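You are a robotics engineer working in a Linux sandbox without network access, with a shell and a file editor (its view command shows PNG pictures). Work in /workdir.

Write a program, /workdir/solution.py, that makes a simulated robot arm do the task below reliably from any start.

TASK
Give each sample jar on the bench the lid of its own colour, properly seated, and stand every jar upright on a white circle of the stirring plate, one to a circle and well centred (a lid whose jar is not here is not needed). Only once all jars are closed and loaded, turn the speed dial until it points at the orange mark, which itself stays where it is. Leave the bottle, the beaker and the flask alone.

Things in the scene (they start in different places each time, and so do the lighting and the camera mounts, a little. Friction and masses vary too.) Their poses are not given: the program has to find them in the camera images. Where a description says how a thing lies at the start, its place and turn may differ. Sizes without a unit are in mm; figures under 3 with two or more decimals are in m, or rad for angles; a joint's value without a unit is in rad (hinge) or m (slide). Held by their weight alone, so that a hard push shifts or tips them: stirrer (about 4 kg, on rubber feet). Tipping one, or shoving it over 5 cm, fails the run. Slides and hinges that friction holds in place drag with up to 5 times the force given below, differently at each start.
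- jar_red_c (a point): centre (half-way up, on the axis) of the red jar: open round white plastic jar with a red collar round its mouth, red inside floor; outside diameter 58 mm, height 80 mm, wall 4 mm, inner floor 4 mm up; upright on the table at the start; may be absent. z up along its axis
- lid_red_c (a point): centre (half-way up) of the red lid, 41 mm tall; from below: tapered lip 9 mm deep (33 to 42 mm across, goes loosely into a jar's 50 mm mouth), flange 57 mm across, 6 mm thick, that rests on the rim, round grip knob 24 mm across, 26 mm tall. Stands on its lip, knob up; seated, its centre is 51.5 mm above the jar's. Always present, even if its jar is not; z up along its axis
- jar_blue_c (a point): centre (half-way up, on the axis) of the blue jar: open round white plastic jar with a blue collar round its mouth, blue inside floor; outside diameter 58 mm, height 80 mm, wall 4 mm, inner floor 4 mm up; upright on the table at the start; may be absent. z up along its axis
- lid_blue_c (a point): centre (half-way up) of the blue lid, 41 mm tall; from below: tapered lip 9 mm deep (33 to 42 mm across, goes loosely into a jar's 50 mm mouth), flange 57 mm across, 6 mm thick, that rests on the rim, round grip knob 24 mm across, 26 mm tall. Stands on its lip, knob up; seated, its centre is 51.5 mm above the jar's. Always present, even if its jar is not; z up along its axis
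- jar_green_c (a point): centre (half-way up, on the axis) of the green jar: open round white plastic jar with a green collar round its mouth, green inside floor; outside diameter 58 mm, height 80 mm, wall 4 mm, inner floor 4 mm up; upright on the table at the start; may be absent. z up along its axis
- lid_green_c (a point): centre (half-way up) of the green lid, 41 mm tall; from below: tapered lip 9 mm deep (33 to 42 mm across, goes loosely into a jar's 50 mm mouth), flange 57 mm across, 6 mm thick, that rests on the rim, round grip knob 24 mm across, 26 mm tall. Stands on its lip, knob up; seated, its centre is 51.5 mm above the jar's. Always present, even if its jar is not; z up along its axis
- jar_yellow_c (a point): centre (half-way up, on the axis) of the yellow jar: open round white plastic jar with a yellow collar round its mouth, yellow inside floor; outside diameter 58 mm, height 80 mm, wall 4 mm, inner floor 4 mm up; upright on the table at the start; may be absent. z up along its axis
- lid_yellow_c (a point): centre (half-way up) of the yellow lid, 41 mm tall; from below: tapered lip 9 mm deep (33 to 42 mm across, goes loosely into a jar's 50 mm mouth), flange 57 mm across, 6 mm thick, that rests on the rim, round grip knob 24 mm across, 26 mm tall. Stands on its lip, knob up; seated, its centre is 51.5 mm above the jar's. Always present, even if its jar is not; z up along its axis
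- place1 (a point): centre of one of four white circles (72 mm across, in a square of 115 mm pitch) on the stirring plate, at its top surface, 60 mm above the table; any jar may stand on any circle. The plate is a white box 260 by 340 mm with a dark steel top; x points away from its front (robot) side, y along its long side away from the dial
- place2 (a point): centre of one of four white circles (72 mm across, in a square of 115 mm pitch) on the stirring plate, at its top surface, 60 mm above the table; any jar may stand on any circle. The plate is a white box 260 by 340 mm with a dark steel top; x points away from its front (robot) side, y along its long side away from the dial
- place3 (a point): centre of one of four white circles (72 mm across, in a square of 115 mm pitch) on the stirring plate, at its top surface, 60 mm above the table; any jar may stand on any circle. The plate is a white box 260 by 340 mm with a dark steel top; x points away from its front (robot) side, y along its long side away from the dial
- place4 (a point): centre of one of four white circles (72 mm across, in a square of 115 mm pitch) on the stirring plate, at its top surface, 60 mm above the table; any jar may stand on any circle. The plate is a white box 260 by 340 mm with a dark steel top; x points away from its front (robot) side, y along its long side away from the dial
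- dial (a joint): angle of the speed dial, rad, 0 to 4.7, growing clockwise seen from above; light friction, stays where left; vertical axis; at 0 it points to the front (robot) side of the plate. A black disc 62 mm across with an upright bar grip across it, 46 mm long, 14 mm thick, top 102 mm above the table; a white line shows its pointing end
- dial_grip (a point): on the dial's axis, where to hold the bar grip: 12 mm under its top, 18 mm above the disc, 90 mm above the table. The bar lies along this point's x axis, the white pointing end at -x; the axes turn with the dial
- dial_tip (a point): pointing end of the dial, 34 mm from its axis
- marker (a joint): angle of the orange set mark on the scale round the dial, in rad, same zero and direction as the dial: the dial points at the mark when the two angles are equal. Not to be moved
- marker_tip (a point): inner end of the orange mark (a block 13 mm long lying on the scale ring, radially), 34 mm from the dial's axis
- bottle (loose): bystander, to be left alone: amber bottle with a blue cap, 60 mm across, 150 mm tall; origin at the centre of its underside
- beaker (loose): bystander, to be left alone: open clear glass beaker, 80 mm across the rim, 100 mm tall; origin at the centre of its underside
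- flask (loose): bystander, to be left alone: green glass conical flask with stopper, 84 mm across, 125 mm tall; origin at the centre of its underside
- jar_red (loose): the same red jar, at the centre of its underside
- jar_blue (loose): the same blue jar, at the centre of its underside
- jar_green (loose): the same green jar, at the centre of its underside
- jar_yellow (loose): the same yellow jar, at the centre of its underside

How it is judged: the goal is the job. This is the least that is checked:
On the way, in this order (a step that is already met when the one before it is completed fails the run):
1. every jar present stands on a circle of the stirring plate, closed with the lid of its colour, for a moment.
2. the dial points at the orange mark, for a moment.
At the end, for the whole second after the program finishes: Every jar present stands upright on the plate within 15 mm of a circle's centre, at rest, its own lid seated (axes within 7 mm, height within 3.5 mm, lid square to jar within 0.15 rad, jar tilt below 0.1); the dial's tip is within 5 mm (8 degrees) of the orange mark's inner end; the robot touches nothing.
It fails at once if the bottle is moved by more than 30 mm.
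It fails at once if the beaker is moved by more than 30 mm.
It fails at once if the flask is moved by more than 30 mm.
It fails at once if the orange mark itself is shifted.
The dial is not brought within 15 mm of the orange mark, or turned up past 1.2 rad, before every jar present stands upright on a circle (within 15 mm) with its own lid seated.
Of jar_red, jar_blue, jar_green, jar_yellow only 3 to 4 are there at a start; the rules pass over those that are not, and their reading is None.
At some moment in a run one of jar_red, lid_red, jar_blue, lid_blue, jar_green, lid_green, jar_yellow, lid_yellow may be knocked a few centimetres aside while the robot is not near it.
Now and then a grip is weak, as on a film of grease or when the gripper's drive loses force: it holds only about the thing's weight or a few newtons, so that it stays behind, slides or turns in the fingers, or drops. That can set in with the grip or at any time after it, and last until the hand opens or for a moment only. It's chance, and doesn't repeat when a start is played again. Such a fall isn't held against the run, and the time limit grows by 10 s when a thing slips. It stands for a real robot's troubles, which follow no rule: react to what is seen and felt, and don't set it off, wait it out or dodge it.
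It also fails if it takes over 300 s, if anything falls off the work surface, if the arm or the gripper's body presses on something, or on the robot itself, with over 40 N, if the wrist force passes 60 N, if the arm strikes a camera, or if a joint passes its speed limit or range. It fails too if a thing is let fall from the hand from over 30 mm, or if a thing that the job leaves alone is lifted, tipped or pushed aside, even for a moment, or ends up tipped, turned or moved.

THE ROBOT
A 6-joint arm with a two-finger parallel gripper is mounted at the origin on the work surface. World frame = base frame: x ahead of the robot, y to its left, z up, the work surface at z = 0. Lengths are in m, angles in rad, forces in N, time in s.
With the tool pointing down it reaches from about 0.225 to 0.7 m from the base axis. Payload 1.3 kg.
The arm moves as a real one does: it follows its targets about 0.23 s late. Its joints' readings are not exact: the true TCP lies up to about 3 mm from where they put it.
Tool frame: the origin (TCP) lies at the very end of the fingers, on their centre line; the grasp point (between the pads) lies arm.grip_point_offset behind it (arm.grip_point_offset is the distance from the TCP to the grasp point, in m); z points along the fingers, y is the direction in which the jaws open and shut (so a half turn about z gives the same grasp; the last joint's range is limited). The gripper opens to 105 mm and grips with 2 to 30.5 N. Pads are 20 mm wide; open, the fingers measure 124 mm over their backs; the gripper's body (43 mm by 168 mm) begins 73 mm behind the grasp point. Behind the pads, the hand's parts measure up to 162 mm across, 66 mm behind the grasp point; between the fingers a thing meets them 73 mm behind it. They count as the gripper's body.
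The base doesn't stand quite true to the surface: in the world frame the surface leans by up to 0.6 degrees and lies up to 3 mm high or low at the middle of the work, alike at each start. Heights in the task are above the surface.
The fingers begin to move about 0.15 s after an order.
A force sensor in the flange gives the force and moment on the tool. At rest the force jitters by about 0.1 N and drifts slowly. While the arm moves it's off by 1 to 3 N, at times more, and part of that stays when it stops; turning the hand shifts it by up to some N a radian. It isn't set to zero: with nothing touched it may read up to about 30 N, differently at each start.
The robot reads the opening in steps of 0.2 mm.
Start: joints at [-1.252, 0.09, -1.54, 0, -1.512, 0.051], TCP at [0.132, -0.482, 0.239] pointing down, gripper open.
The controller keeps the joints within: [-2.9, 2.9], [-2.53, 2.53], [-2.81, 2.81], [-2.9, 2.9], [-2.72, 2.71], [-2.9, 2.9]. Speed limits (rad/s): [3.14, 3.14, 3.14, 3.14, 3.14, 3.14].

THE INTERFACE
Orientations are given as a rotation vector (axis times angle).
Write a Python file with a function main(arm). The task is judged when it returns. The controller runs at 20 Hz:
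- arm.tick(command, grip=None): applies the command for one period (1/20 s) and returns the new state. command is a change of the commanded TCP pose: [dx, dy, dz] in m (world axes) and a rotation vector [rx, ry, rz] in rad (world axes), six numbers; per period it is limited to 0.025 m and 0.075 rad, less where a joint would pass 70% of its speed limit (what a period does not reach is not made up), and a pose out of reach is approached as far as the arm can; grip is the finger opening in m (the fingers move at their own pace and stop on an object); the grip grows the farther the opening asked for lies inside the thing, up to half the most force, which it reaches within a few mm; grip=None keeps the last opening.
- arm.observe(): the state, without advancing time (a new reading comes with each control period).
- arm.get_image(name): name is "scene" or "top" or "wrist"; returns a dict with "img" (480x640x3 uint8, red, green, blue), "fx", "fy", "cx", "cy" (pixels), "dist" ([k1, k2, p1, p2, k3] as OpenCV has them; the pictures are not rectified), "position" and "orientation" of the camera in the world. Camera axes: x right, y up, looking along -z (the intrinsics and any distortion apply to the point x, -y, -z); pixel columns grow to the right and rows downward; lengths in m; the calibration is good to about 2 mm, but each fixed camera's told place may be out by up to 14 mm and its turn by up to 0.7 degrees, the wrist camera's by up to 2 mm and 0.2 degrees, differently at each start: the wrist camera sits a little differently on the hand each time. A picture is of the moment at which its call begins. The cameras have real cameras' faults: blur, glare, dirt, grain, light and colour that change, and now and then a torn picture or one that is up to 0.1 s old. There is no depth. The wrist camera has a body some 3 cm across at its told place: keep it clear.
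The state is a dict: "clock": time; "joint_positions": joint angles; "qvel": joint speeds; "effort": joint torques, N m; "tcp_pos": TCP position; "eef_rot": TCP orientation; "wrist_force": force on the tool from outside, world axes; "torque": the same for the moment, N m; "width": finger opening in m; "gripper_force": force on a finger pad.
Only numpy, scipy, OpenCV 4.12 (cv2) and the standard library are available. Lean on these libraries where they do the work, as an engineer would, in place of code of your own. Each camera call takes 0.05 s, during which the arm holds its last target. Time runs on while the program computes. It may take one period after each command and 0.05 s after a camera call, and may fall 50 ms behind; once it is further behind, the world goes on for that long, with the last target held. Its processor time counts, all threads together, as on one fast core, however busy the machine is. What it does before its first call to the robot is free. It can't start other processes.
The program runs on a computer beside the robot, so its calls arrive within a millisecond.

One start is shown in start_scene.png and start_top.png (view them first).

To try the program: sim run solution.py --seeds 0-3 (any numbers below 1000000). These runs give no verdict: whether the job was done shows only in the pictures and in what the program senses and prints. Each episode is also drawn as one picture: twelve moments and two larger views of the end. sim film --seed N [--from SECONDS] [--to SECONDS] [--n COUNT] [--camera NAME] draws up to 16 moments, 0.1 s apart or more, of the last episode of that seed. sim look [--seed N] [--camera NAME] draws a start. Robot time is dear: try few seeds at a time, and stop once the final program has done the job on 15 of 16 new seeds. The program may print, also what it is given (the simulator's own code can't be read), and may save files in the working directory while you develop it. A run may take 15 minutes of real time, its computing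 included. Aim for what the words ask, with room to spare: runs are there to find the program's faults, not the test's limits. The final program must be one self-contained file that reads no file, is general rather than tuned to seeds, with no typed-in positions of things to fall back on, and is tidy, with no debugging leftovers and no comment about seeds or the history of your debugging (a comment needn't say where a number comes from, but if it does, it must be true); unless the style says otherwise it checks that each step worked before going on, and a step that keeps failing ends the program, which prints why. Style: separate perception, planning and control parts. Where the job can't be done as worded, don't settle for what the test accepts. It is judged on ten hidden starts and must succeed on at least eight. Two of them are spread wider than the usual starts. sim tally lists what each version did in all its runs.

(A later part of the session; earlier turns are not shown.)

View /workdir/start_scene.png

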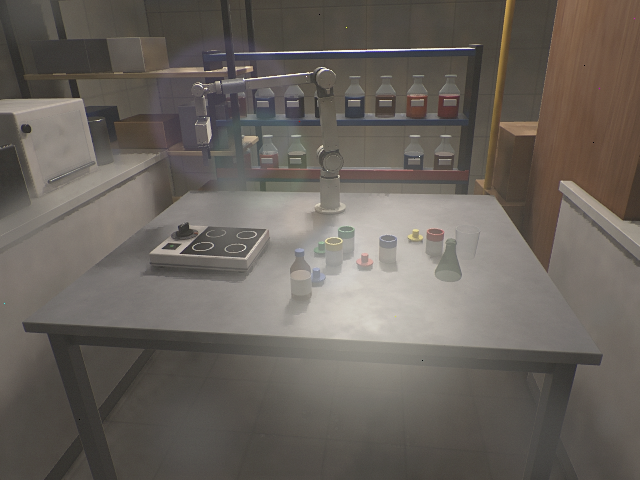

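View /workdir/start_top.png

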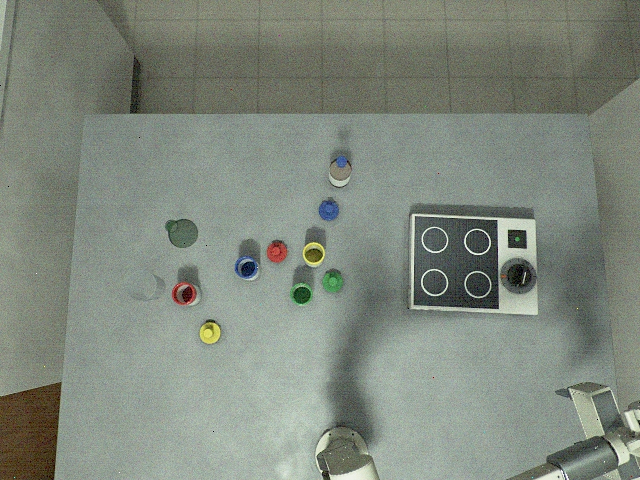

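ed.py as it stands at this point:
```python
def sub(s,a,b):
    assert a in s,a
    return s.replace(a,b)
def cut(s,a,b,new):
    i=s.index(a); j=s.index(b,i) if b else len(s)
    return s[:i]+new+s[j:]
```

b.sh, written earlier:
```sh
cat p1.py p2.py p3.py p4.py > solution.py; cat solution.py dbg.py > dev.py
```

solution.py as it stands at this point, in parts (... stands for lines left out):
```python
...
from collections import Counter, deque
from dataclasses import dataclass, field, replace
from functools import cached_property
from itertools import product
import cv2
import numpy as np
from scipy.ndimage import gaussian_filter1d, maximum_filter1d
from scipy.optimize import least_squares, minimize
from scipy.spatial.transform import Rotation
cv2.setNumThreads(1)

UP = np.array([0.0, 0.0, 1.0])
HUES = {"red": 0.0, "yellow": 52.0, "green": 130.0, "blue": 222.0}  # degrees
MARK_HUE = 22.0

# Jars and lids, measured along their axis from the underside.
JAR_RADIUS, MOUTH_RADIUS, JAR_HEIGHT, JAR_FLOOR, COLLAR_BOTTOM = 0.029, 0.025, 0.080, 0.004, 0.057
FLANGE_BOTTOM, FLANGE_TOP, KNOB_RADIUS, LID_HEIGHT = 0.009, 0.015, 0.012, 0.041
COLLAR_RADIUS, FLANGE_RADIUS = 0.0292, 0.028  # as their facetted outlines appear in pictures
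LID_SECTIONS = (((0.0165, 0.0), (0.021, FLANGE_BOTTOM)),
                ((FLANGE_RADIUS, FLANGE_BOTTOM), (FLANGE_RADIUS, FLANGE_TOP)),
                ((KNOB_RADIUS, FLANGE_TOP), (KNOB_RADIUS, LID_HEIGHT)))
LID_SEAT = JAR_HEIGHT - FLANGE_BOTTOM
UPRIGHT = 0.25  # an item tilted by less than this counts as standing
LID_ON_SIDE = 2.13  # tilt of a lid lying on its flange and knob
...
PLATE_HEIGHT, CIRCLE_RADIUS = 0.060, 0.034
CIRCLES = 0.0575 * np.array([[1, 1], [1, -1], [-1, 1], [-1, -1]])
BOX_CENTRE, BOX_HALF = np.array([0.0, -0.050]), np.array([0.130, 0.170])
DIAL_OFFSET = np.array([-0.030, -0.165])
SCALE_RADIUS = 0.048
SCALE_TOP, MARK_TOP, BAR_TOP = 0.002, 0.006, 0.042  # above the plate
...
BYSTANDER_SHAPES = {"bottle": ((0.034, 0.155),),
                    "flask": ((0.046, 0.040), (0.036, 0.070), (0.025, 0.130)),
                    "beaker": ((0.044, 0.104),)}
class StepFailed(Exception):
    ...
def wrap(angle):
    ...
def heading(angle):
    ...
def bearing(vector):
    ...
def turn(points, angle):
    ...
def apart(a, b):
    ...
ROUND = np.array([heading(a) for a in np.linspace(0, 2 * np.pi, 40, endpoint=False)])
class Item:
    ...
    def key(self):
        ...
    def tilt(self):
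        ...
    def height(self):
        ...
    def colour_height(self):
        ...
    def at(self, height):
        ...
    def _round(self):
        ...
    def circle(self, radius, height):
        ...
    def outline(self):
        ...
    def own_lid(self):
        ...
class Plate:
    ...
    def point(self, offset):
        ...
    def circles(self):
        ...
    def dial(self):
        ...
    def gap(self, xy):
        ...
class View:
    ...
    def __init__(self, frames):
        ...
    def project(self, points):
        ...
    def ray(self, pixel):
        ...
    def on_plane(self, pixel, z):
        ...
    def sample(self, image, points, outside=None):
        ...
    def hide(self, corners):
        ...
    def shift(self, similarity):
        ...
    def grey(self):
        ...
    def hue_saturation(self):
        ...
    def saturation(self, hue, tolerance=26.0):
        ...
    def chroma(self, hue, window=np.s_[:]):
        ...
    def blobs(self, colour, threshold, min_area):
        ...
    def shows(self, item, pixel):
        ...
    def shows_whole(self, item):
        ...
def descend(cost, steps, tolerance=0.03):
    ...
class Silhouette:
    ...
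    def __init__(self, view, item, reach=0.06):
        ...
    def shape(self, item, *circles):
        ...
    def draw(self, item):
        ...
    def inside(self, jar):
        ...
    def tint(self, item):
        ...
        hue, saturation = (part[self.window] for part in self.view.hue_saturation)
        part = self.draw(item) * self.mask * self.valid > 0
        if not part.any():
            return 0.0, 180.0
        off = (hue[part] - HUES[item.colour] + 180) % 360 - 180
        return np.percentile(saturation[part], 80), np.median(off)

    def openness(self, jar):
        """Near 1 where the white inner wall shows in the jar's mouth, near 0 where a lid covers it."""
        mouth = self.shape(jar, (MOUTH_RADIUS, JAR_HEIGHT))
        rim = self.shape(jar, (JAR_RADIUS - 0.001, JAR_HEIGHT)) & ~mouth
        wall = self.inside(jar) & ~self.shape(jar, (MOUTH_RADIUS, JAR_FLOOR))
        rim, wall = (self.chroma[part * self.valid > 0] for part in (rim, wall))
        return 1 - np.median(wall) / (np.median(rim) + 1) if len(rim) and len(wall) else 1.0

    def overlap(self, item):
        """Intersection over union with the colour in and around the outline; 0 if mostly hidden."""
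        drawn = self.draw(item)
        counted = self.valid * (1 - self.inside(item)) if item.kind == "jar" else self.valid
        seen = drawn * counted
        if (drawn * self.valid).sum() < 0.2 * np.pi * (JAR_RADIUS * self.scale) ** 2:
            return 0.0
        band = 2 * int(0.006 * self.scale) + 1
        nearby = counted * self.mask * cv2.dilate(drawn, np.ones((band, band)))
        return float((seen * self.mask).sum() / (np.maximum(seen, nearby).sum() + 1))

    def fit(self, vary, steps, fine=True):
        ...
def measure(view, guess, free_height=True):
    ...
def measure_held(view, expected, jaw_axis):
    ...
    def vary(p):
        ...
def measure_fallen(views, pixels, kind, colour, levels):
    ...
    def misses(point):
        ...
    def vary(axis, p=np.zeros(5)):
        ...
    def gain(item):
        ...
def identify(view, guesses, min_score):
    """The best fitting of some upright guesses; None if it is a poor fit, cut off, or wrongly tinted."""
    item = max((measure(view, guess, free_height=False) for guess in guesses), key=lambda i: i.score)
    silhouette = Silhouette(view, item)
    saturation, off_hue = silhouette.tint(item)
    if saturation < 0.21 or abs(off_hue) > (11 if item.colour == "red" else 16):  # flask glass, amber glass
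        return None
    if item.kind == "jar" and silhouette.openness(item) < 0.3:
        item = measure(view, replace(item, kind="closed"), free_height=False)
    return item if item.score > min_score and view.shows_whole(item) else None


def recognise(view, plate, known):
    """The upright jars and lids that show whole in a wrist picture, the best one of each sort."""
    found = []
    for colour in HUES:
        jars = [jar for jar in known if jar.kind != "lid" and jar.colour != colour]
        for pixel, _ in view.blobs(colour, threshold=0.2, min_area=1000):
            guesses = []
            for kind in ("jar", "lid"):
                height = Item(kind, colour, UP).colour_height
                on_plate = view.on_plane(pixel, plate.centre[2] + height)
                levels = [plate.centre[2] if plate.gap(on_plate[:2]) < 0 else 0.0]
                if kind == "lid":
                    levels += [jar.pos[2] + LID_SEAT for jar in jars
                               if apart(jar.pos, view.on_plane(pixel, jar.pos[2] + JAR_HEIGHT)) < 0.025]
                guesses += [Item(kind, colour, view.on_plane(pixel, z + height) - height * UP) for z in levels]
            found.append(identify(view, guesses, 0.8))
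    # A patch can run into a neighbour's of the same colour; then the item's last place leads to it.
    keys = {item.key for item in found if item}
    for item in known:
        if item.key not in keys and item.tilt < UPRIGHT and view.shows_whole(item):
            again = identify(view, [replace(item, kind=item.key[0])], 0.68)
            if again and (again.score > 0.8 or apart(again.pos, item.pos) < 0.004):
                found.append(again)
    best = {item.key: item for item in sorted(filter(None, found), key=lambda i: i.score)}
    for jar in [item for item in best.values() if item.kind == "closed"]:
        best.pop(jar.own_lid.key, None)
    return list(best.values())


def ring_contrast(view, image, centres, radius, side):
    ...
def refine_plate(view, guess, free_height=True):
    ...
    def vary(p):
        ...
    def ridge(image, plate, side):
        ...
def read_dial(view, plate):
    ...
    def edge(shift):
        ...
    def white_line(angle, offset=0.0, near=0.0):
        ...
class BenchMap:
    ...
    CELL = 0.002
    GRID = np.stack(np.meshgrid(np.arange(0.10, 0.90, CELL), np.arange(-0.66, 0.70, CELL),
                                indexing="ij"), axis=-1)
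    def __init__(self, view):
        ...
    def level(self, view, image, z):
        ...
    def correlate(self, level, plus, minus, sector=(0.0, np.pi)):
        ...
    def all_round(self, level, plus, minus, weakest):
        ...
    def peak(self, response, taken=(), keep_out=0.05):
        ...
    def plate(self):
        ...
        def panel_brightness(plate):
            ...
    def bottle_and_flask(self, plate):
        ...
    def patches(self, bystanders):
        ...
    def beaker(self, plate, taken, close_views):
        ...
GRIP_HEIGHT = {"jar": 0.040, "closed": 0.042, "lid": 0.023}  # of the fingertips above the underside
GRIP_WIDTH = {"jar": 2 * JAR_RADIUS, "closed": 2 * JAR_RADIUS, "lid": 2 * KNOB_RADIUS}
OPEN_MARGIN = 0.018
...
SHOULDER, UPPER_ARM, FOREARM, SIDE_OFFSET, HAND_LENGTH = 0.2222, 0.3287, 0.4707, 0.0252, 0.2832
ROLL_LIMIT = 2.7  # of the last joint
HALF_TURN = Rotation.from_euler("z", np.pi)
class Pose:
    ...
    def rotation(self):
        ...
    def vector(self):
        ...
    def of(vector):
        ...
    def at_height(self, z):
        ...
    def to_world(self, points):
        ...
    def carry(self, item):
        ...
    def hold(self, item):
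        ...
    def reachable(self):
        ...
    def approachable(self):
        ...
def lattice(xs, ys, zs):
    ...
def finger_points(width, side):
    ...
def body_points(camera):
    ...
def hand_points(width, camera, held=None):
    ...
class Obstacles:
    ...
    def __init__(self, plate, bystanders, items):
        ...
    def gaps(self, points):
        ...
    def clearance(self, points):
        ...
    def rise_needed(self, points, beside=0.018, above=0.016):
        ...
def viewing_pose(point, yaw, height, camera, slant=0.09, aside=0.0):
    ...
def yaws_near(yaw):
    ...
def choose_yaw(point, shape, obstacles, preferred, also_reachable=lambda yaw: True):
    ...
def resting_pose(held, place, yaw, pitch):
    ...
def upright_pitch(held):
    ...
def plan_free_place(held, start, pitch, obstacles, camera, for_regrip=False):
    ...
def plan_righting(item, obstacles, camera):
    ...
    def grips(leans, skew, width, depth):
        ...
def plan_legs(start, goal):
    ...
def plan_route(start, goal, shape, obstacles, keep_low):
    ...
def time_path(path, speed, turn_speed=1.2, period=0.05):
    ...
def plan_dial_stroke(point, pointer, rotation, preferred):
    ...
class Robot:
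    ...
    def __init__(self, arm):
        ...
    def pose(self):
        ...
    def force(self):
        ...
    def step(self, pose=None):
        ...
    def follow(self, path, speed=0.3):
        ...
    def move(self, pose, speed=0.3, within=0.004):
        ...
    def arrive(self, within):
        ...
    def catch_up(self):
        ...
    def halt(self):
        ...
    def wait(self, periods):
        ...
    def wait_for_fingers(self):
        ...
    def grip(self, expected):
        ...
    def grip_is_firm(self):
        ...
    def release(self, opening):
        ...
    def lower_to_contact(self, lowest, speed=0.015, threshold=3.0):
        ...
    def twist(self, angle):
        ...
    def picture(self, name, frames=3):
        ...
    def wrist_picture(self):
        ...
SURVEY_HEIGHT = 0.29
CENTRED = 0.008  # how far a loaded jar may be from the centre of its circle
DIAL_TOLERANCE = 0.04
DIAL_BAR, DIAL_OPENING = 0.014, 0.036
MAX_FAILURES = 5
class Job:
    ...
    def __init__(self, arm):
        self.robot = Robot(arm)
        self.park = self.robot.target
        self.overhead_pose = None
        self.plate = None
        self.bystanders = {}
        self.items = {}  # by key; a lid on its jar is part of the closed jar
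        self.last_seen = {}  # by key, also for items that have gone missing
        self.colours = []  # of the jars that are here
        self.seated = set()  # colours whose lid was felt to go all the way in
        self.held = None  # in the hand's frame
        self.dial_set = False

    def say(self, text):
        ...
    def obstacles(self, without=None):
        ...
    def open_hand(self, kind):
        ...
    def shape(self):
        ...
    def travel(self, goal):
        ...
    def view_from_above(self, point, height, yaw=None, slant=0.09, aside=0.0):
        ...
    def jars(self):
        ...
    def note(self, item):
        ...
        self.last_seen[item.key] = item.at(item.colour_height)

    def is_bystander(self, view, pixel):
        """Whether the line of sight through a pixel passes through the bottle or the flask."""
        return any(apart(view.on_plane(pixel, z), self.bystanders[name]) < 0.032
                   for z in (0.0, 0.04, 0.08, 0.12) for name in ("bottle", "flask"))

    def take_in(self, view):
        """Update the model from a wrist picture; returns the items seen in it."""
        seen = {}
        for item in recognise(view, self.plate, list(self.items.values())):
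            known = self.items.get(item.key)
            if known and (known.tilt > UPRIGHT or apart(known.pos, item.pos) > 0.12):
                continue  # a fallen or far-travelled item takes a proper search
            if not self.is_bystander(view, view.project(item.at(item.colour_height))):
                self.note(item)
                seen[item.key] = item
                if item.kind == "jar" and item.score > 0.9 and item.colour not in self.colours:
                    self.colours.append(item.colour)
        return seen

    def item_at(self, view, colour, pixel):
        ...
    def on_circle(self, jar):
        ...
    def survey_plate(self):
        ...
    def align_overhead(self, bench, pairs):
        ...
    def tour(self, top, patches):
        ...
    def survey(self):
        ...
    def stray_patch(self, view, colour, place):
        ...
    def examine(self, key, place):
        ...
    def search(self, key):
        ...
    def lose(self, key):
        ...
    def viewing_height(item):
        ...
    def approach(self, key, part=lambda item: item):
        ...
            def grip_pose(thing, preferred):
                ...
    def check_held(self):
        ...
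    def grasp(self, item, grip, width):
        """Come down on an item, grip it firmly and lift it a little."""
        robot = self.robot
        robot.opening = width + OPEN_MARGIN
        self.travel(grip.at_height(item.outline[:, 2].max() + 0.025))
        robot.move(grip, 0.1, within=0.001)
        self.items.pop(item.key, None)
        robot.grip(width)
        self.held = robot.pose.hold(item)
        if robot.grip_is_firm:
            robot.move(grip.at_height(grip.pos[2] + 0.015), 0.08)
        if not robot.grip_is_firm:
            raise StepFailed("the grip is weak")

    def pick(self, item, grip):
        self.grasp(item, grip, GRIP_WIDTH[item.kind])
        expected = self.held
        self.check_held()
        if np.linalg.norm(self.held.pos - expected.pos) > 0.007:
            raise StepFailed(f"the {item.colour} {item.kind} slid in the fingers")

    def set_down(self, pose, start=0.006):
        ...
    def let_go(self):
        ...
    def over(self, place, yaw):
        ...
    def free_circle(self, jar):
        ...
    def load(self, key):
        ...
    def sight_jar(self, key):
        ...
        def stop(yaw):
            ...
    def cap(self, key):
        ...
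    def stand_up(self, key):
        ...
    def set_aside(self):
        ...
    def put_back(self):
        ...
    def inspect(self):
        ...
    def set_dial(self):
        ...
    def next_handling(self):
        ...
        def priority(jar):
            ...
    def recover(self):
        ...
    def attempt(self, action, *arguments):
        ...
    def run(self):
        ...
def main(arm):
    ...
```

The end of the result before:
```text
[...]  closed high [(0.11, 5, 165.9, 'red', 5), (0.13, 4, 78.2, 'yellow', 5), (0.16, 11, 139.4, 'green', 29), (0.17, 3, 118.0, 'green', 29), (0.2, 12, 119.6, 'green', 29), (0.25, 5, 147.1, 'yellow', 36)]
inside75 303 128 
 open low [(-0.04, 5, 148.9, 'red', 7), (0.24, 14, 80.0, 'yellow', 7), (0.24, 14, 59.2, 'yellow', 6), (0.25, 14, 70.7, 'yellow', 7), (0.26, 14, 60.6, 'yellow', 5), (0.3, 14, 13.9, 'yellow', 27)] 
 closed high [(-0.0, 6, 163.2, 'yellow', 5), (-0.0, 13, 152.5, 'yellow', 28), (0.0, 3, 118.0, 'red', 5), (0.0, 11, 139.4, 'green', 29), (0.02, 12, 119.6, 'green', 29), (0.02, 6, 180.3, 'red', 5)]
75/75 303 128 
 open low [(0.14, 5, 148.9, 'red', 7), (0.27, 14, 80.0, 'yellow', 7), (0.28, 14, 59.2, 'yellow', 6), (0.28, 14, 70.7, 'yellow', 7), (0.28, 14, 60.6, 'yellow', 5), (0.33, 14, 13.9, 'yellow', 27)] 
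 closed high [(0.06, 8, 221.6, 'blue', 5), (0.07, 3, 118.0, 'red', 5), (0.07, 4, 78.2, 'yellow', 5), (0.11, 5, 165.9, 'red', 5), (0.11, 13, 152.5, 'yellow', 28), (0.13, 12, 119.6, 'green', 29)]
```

```bash
cd /workdir; python3 - <<'E'
from ed import *
s=open('p2.py').read()
s=cut(s,"    def openness(","    def overlap",'''    def openness(self, jar):
        """How much duller the mouth is than the rim: a lid is as vivid, the white wall and dark floor are not."""
        rim = self.shape(jar, (JAR_RADIUS - 0.001, JAR_HEIGHT)) & ~self.shape(jar, (MOUTH_RADIUS, JAR_HEIGHT))
        rim, inside = (self.chroma[part * self.valid > 0] for part in (rim, self.inside(jar)))
        if not len(rim) or not len(inside):
            return 1.0
        return 1 - np.percentile(inside, [50, 75]).mean() / (np.median(rim) + 1)

''')
s=sub(s,"openness(item) < 0.3","openness(item) < 0.17")
s=sub(s,'''        best.pop(jar.own_lid.key, None)
''','''        lid = best.get(jar.own_lid.key)
        if lid and apart(lid.pos, jar.pos) < JAR_RADIUS:
            del best[lid.key]
''')
open('p2.py','w').write(s)
s=open('p1.py').read()
s=sub(s,"MOUTH_RADIUS, JAR_HEIGHT, JAR_FLOOR, COLLAR_BOTTOM = 0.029, 0.025, 0.080, 0.004, 0.057","MOUTH_RADIUS, JAR_HEIGHT, COLLAR_BOTTOM = 0.029, 0.025, 0.080, 0.057")
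open('p1.py','w').write(s)
s=open('p4.py').read()
s=sub(s,"        self.seated = set()","        self.handled = set()  # keys of the items that have been gripped\n        self.seated = set()")
s=sub(s,"    def take_in(",'''    def lid_is_elsewhere(self, jar):
        lid = self.items.get(jar.own_lid.key)
        return apart(lid.pos, jar.pos) > JAR_RADIUS if lid else jar.own_lid.key not in self.handled

    def take_in(''')
s=sub(s,'''            if not self.is_bystander(view, view.project(''','''            if item.kind == "closed" and self.lid_is_elsewhere(item):
                item = replace(item, kind="jar")
            if not self.is_bystander(view, view.project(''')
s=sub(s,"        robot.grip(width)\n","        self.handled.add(item.key)\n        robot.grip(width)\n")
s=sub(s,'f"the {item.colour} {item.kind} slid','f"the {item.colour} {item.key[0]} slid')
open('p4.py','w').write(s)
E
sh b.sh; python3 -m pyflakes solution.py; grep -n JAR_FLOOR solution.py; python3 t.py | head -3; md5sum solution.py; sim run solution.py --seeds 202 | cut -c1-130
```

```text
wall 303 128 
 open low [(0.29, 14, 80.0, 'yellow', 7), (0.33, 14, 70.7, 'yellow', 7), (0.33, 14, 60.6, 'yellow', 5), (0.35, 14, 59.2, 'yellow', 6), (0.37, 13, 72.8, 'yellow', 6), (0.37, 14, 13.9, 'yellow', 27)] 
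 closed high [(0.06, 13, 152.5, 'yellow', 28), (0.07, 4, 78.2, 'yellow', 5), (0.08, 3, 118.0, 'green', 29), (0.1, 11, 139.4, 'green', 29), (0.11, 5, 147.1, 'yellow', 36), (0.13, 12, 119.6, 'green', 29)]
a14e849309747c1117ea0a63d93ad105  solution.py
seed 202: ran (174.96 s, 0.61 s of it while the program computed)
  peaks (forces smoothed over 0.04 s; joint_speed as a share of its limit): {'wrist_N': 7.63, 'joint_speed': 0.46}
  printed:
      18.5 s  jars found: green, red, yellow, blue
      36.0 s  green jar loaded, 0.8 mm off centre
      53.5 s  red jar loaded, 1.7 mm off centre
      69.6 s  yellow jar loaded, 1.0 mm off centre
      84.5 s  blue jar loaded, 0.7 mm off centre
      99.9 s  red jar closed; lid 1.2 mm off its axis, touched +2.0 mm from its seat
     117.8 s  green jar closed; lid 1.1 mm off its axis, touched -0.4 mm from its seat
     124.0 s  cap blue jar: the grip is weak
     142.1 s  blue jar closed; lid 1.7 mm off its axis, touched +1.2 mm from its seat
     158.4 s  yellow jar closed; lid 1.4 mm off its axis, touched +1.4 mm from its seat
     161.6 s  dial at 0.132 rad, mark at 2.414 rad
     171.6 s  dial at 2.410 rad, mark at 2.415 rad
     173.5 s  done: all jars are closed and loaded, and the dial is at the mark
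seed 202 drawn, picture: /workdir/pics/film_25_202.png
1 run
```

```bash
cd /workdir; sed -i 's/openness(item) < 0.17/openness(item) < 0.2/' p2.py; sh b.sh; md5sum solution.py; sim run solution.py --seeds 300-307 > runB.txt; grep -vE 'loaded, [012]\.|closed; lid [012]\.. mm off its axis, touched [+-][012]\.|printed|drawn' runB.txt | cut -c1-150
```

```text
5351d023c19e0ad1c6f45c9916a31c51  solution.py
seed 300: ran (180.91 s, 0.61 s of it while the program computed)
  peaks (forces smoothed over 0.04 s; joint_speed as a share of its limit): {'wrist_N': 7.0, 'joint_speed': 0.5}
      18.0 s  jars found: blue, green, yellow, red
     114.6 s  cap green jar: the green lid slid in the fingers
     133.8 s  green jar closed; lid 0.7 mm off its axis, touched -3.2 mm from its seat
     168.3 s  dial at 0.185 rad, mark at 1.711 rad
     177.8 s  dial at 1.712 rad, mark at 1.707 rad
     179.5 s  done: all jars are closed and loaded, and the dial is at the mark
seed 301: ran (153.45 s, 0.65 s of it while the program computed)
  peaks (forces smoothed over 0.04 s; joint_speed as a share of its limit): {'wrist_N': 7.37, 'joint_speed': 0.47}
      15.2 s  jars found: green, yellow, red, blue
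      90.0 s  green jar closed; lid 0.9 mm off its axis, touched +3.0 mm from its seat
     139.9 s  dial at 0.328 rad, mark at 2.554 rad
     150.2 s  dial at 2.557 rad, mark at 2.567 rad
     152.0 s  done: all jars are closed and loaded, and the dial is at the mark
seed 302: ran (189.82 s, 0.62 s of it while the program computed)
  peaks (forces smoothed over 0.04 s; joint_speed as a share of its limit): {'wrist_N': 7.33, 'joint_speed': 0.53}
      18.4 s  jars found: green, red, blue, yellow
     110.0 s  green jar closed; lid 1.0 mm off its axis, touched -4.0 mm from its seat
     140.6 s  green jar closed; lid 1.5 mm off its axis, touched -4.7 mm from its seat
     177.0 s  dial at 0.280 rad, mark at 2.042 rad
     186.6 s  dial at 2.043 rad, mark at 2.043 rad
     188.4 s  done: all jars are closed and loaded, and the dial is at the mark
seed 303: ran (179.11 s, 0.66 s of it while the program computed)
  peaks (forces smoothed over 0.04 s; joint_speed as a share of its limit): {'wrist_N': 9.12, 'joint_speed': 0.5}
      17.2 s  jars found: yellow, blue, red, green
      37.5 s  load red jar: the grip is weak
     164.2 s  dial at 0.034 rad, mark at 2.851 rad
     175.5 s  dial at 2.850 rad, mark at 2.857 rad
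     177.7 s  done: all jars are closed and loaded, and the dial is at the mark
seed 304: ran (157.3 s, 0.55 s of it while the program computed)
  peaks (forces smoothed over 0.04 s; joint_speed as a share of its limit): {'wrist_N': 7.44, 'joint_speed': 0.51}
      15.7 s  jars found: yellow, green, red, blue
      93.6 s  yellow jar closed; lid 2.0 mm off its axis, touched -4.0 mm from its seat
     109.5 s  green jar closed; lid 0.7 mm off its axis, touched -4.6 mm from its seat
     125.8 s  red jar closed; lid 1.9 mm off its axis, touched -3.0 mm from its seat
     144.9 s  dial at 0.275 rad, mark at 1.544 rad
     154.1 s  dial at 1.534 rad, mark at 1.547 rad
     155.8 s  done: all jars are closed and loaded, and the dial is at the mark
seed 305: ran (168.95 s, 0.6 s of it while the program computed)
  peaks (forces smoothed over 0.04 s; joint_speed as a share of its limit): {'wrist_N': 7.25, 'joint_speed': 0.5}
      16.2 s  jars found: green, blue, yellow, red
      55.0 s  load blue jar: the grip is weak
     155.6 s  dial at 0.436 rad, mark at 2.723 rad
     165.4 s  dial at 2.723 rad, mark at 2.730 rad
     167.5 s  done: all jars are closed and loaded, and the dial is at the mark
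seed 306: ran (137.53 s, 0.58 s of it while the program computed)
  peaks (forces smoothed over 0.04 s; joint_speed as a share of its limit): {'wrist_N': 7.33, 'joint_speed': 0.51}
      18.2 s  jars found: green, yellow, blue
     124.8 s  dial at 0.385 rad, mark at 2.421 rad
     134.3 s  dial at 2.422 rad, mark at 2.420 rad
     136.1 s  done: all jars are closed and loaded, and the dial is at the mark
seed 307: ran (173.03 s, 0.68 s of it while the program computed)
  peaks (forces smoothed over 0.04 s; joint_speed as a share of its limit): {'wrist_N': 8.58, 'joint_speed': 0.5}
      21.1 s  jars found: yellow, red, green, blue
      27.5 s  load yellow jar: the grip is weak
     107.9 s  green jar closed; lid 4.9 mm off its axis, touched -7.5 mm from its seat
     159.7 s  dial at -0.001 rad, mark at 2.348 rad
     169.9 s  dial at 2.347 rad, mark at 2.353 rad
     171.6 s  done: all jars are closed and loaded, and the dial is at the mark
8 run
```

```bash
cd /workdir; grep -A16 'seed 307: ' runB.txt | cut -c1-120; grep -A20 'seed 302: ' runB.txt | cut -c1-120; sim film --seed 307 --from 100 --to 108.5 --n 16 --camera wrist; cat > fin.py <<'E'
import cv2,numpy as np,sys,glob
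ims=[]
for s in sys.argv[1:]:
    f=sorted(glob.glob(f'pics/film_*_{s}.png'),key=lambda f:int(f.split('_')[1]))[-1]
    im=cv2.imread(f)[675:];im=np.hstack([im[:330,110:470],im[70:400,660:1170]]).copy();cv2.putText(im,s,(370,30),0,1,(0,255,255),2);ims.append(im)
cv2.imwrite('m.png',np.vstack([np.hstack(ims[i:i+2]) for i in range(0,len(ims),2)]))
E
python3 fin.py 300 301 302 303 304 305 306 307; ls -t pics | head -1
```

View /workdir/m.png

```text
seed 307: ran (173.03 s, 0.68 s of it while the program computed)
  peaks (forces smoothed over 0.04 s; joint_speed as a share of its limit): {'wrist_N': 8.58, 'joint_speed': 0.5}
  printed:
      21.1 s  jars found: yellow, red, green, blue
      27.5 s  load yellow jar: the grip is weak
      44.7 s  yellow jar loaded, 0.8 mm off centre
      59.8 s  green jar loaded, 0.9 mm off centre
      74.8 s  red jar loaded, 0.9 mm off centre
      90.3 s  blue jar loaded, 1.5 mm off centre
     107.9 s  green jar closed; lid 4.9 mm off its axis, touched -7.5 mm from its seat
     123.5 s  yellow jar closed; lid 1.0 mm off its axis, touched -2.6 mm from its seat
     140.8 s  blue jar closed; lid 1.8 mm off its axis, touched +1.3 mm from its seat
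     156.4 s  red jar closed; lid 1.3 mm off its axis, touched +1.4 mm from its seat
     159.7 s  dial at -0.001 rad, mark at 2.348 rad
     169.9 s  dial at 2.347 rad, mark at 2.353 rad
     171.6 s  done: all jars are closed and loaded, and the dial is at the mark
seed 300 drawn, picture: /workdir/pics/film_33_300.png
seed 302: ran (189.82 s, 0.62 s of it while the program computed)
  peaks (forces smoothed over 0.04 s; joint_speed as a share of its limit): {'wrist_N': 7.33, 'joint_speed': 0.53}
  printed:
      18.4 s  jars found: green, red, blue, yellow
      36.0 s  green jar loaded, 1.2 mm off centre
      54.1 s  red jar loaded, 1.5 mm off centre
      72.9 s  blue jar loaded, 1.8 mm off centre
      91.6 s  yellow jar loaded, 2.1 mm off centre
     110.0 s  green jar closed; lid 1.0 mm off its axis, touched -4.0 mm from its seat
     125.3 s  red jar closed; lid 1.2 mm off its axis, touched +0.8 mm from its seat
     140.6 s  green jar closed; lid 1.5 mm off its axis, touched -4.7 mm from its seat
     156.7 s  yellow jar closed; lid 1.5 mm off its axis, touched +2.3 mm from its seat
     173.8 s  blue jar closed; lid 1.0 mm off its axis, touched +0.5 mm from its seat
     177.0 s  dial at 0.280 rad, mark at 2.042 rad
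     186.6 s  dial at 2.043 rad, mark at 2.043 rad
     188.4 s  done: all jars are closed and loaded, and the dial is at the mark
seed 303: ran (179.11 s, 0.66 s of it while the program computed)
  peaks (forces smoothed over 0.04 s; joint_speed as a share of its limit): {'wrist_N': 9.12, 'joint_speed': 0.5}
  printed:
      17.2 s  jars found: yellow, blue, red, green
      31.4 s  yellow jar loaded, 0.4 mm off centre
picture: /workdir/pics/part_3_307.png
part_3_307.png
```

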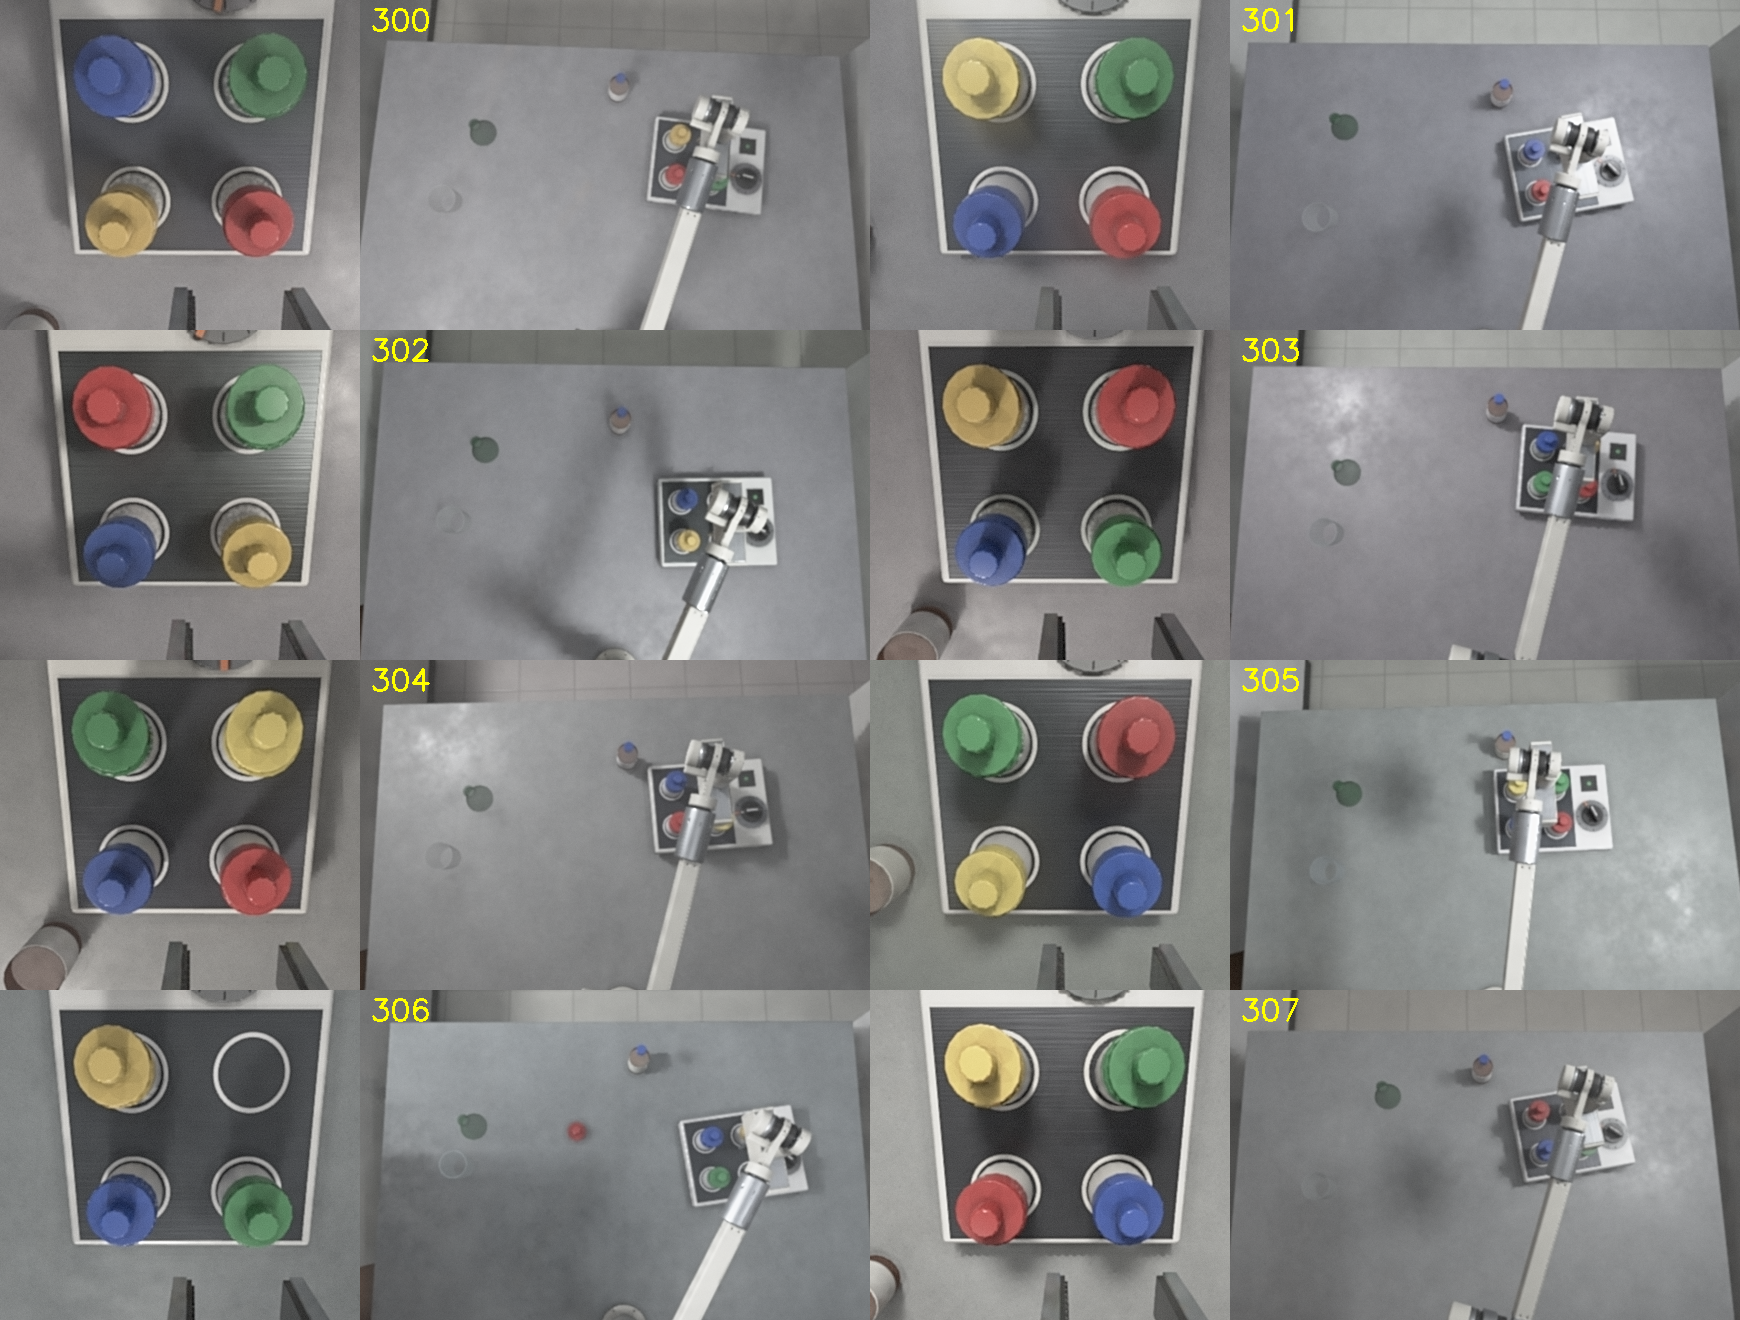

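View /workdir/pics/part_3_307.png

```bash
cd /workdir; sim film --seed 307 --from 96 --to 139 --n 16 --camera wrist
```

View /workdir/pics/part_4_307.png

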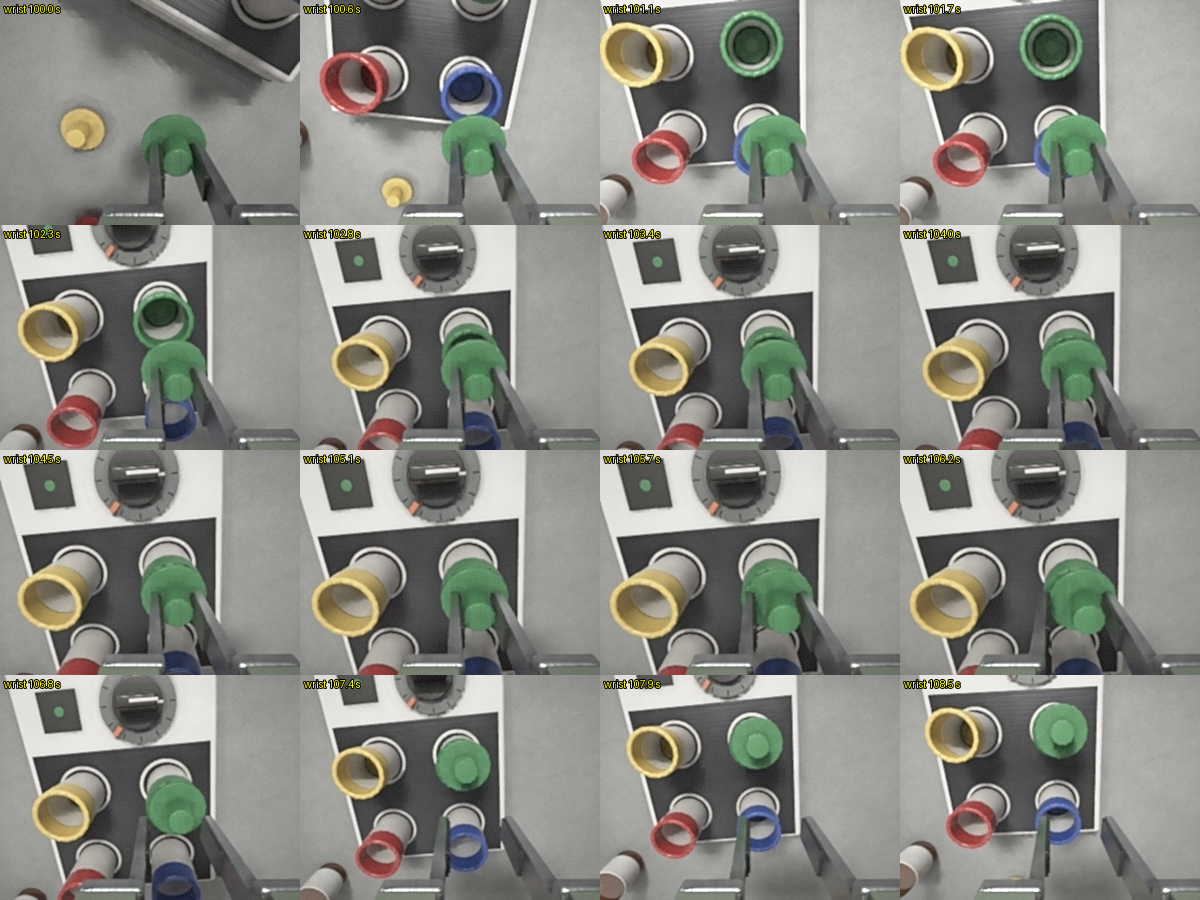

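```text
picture: /workdir/pics/part_4_307.png
```

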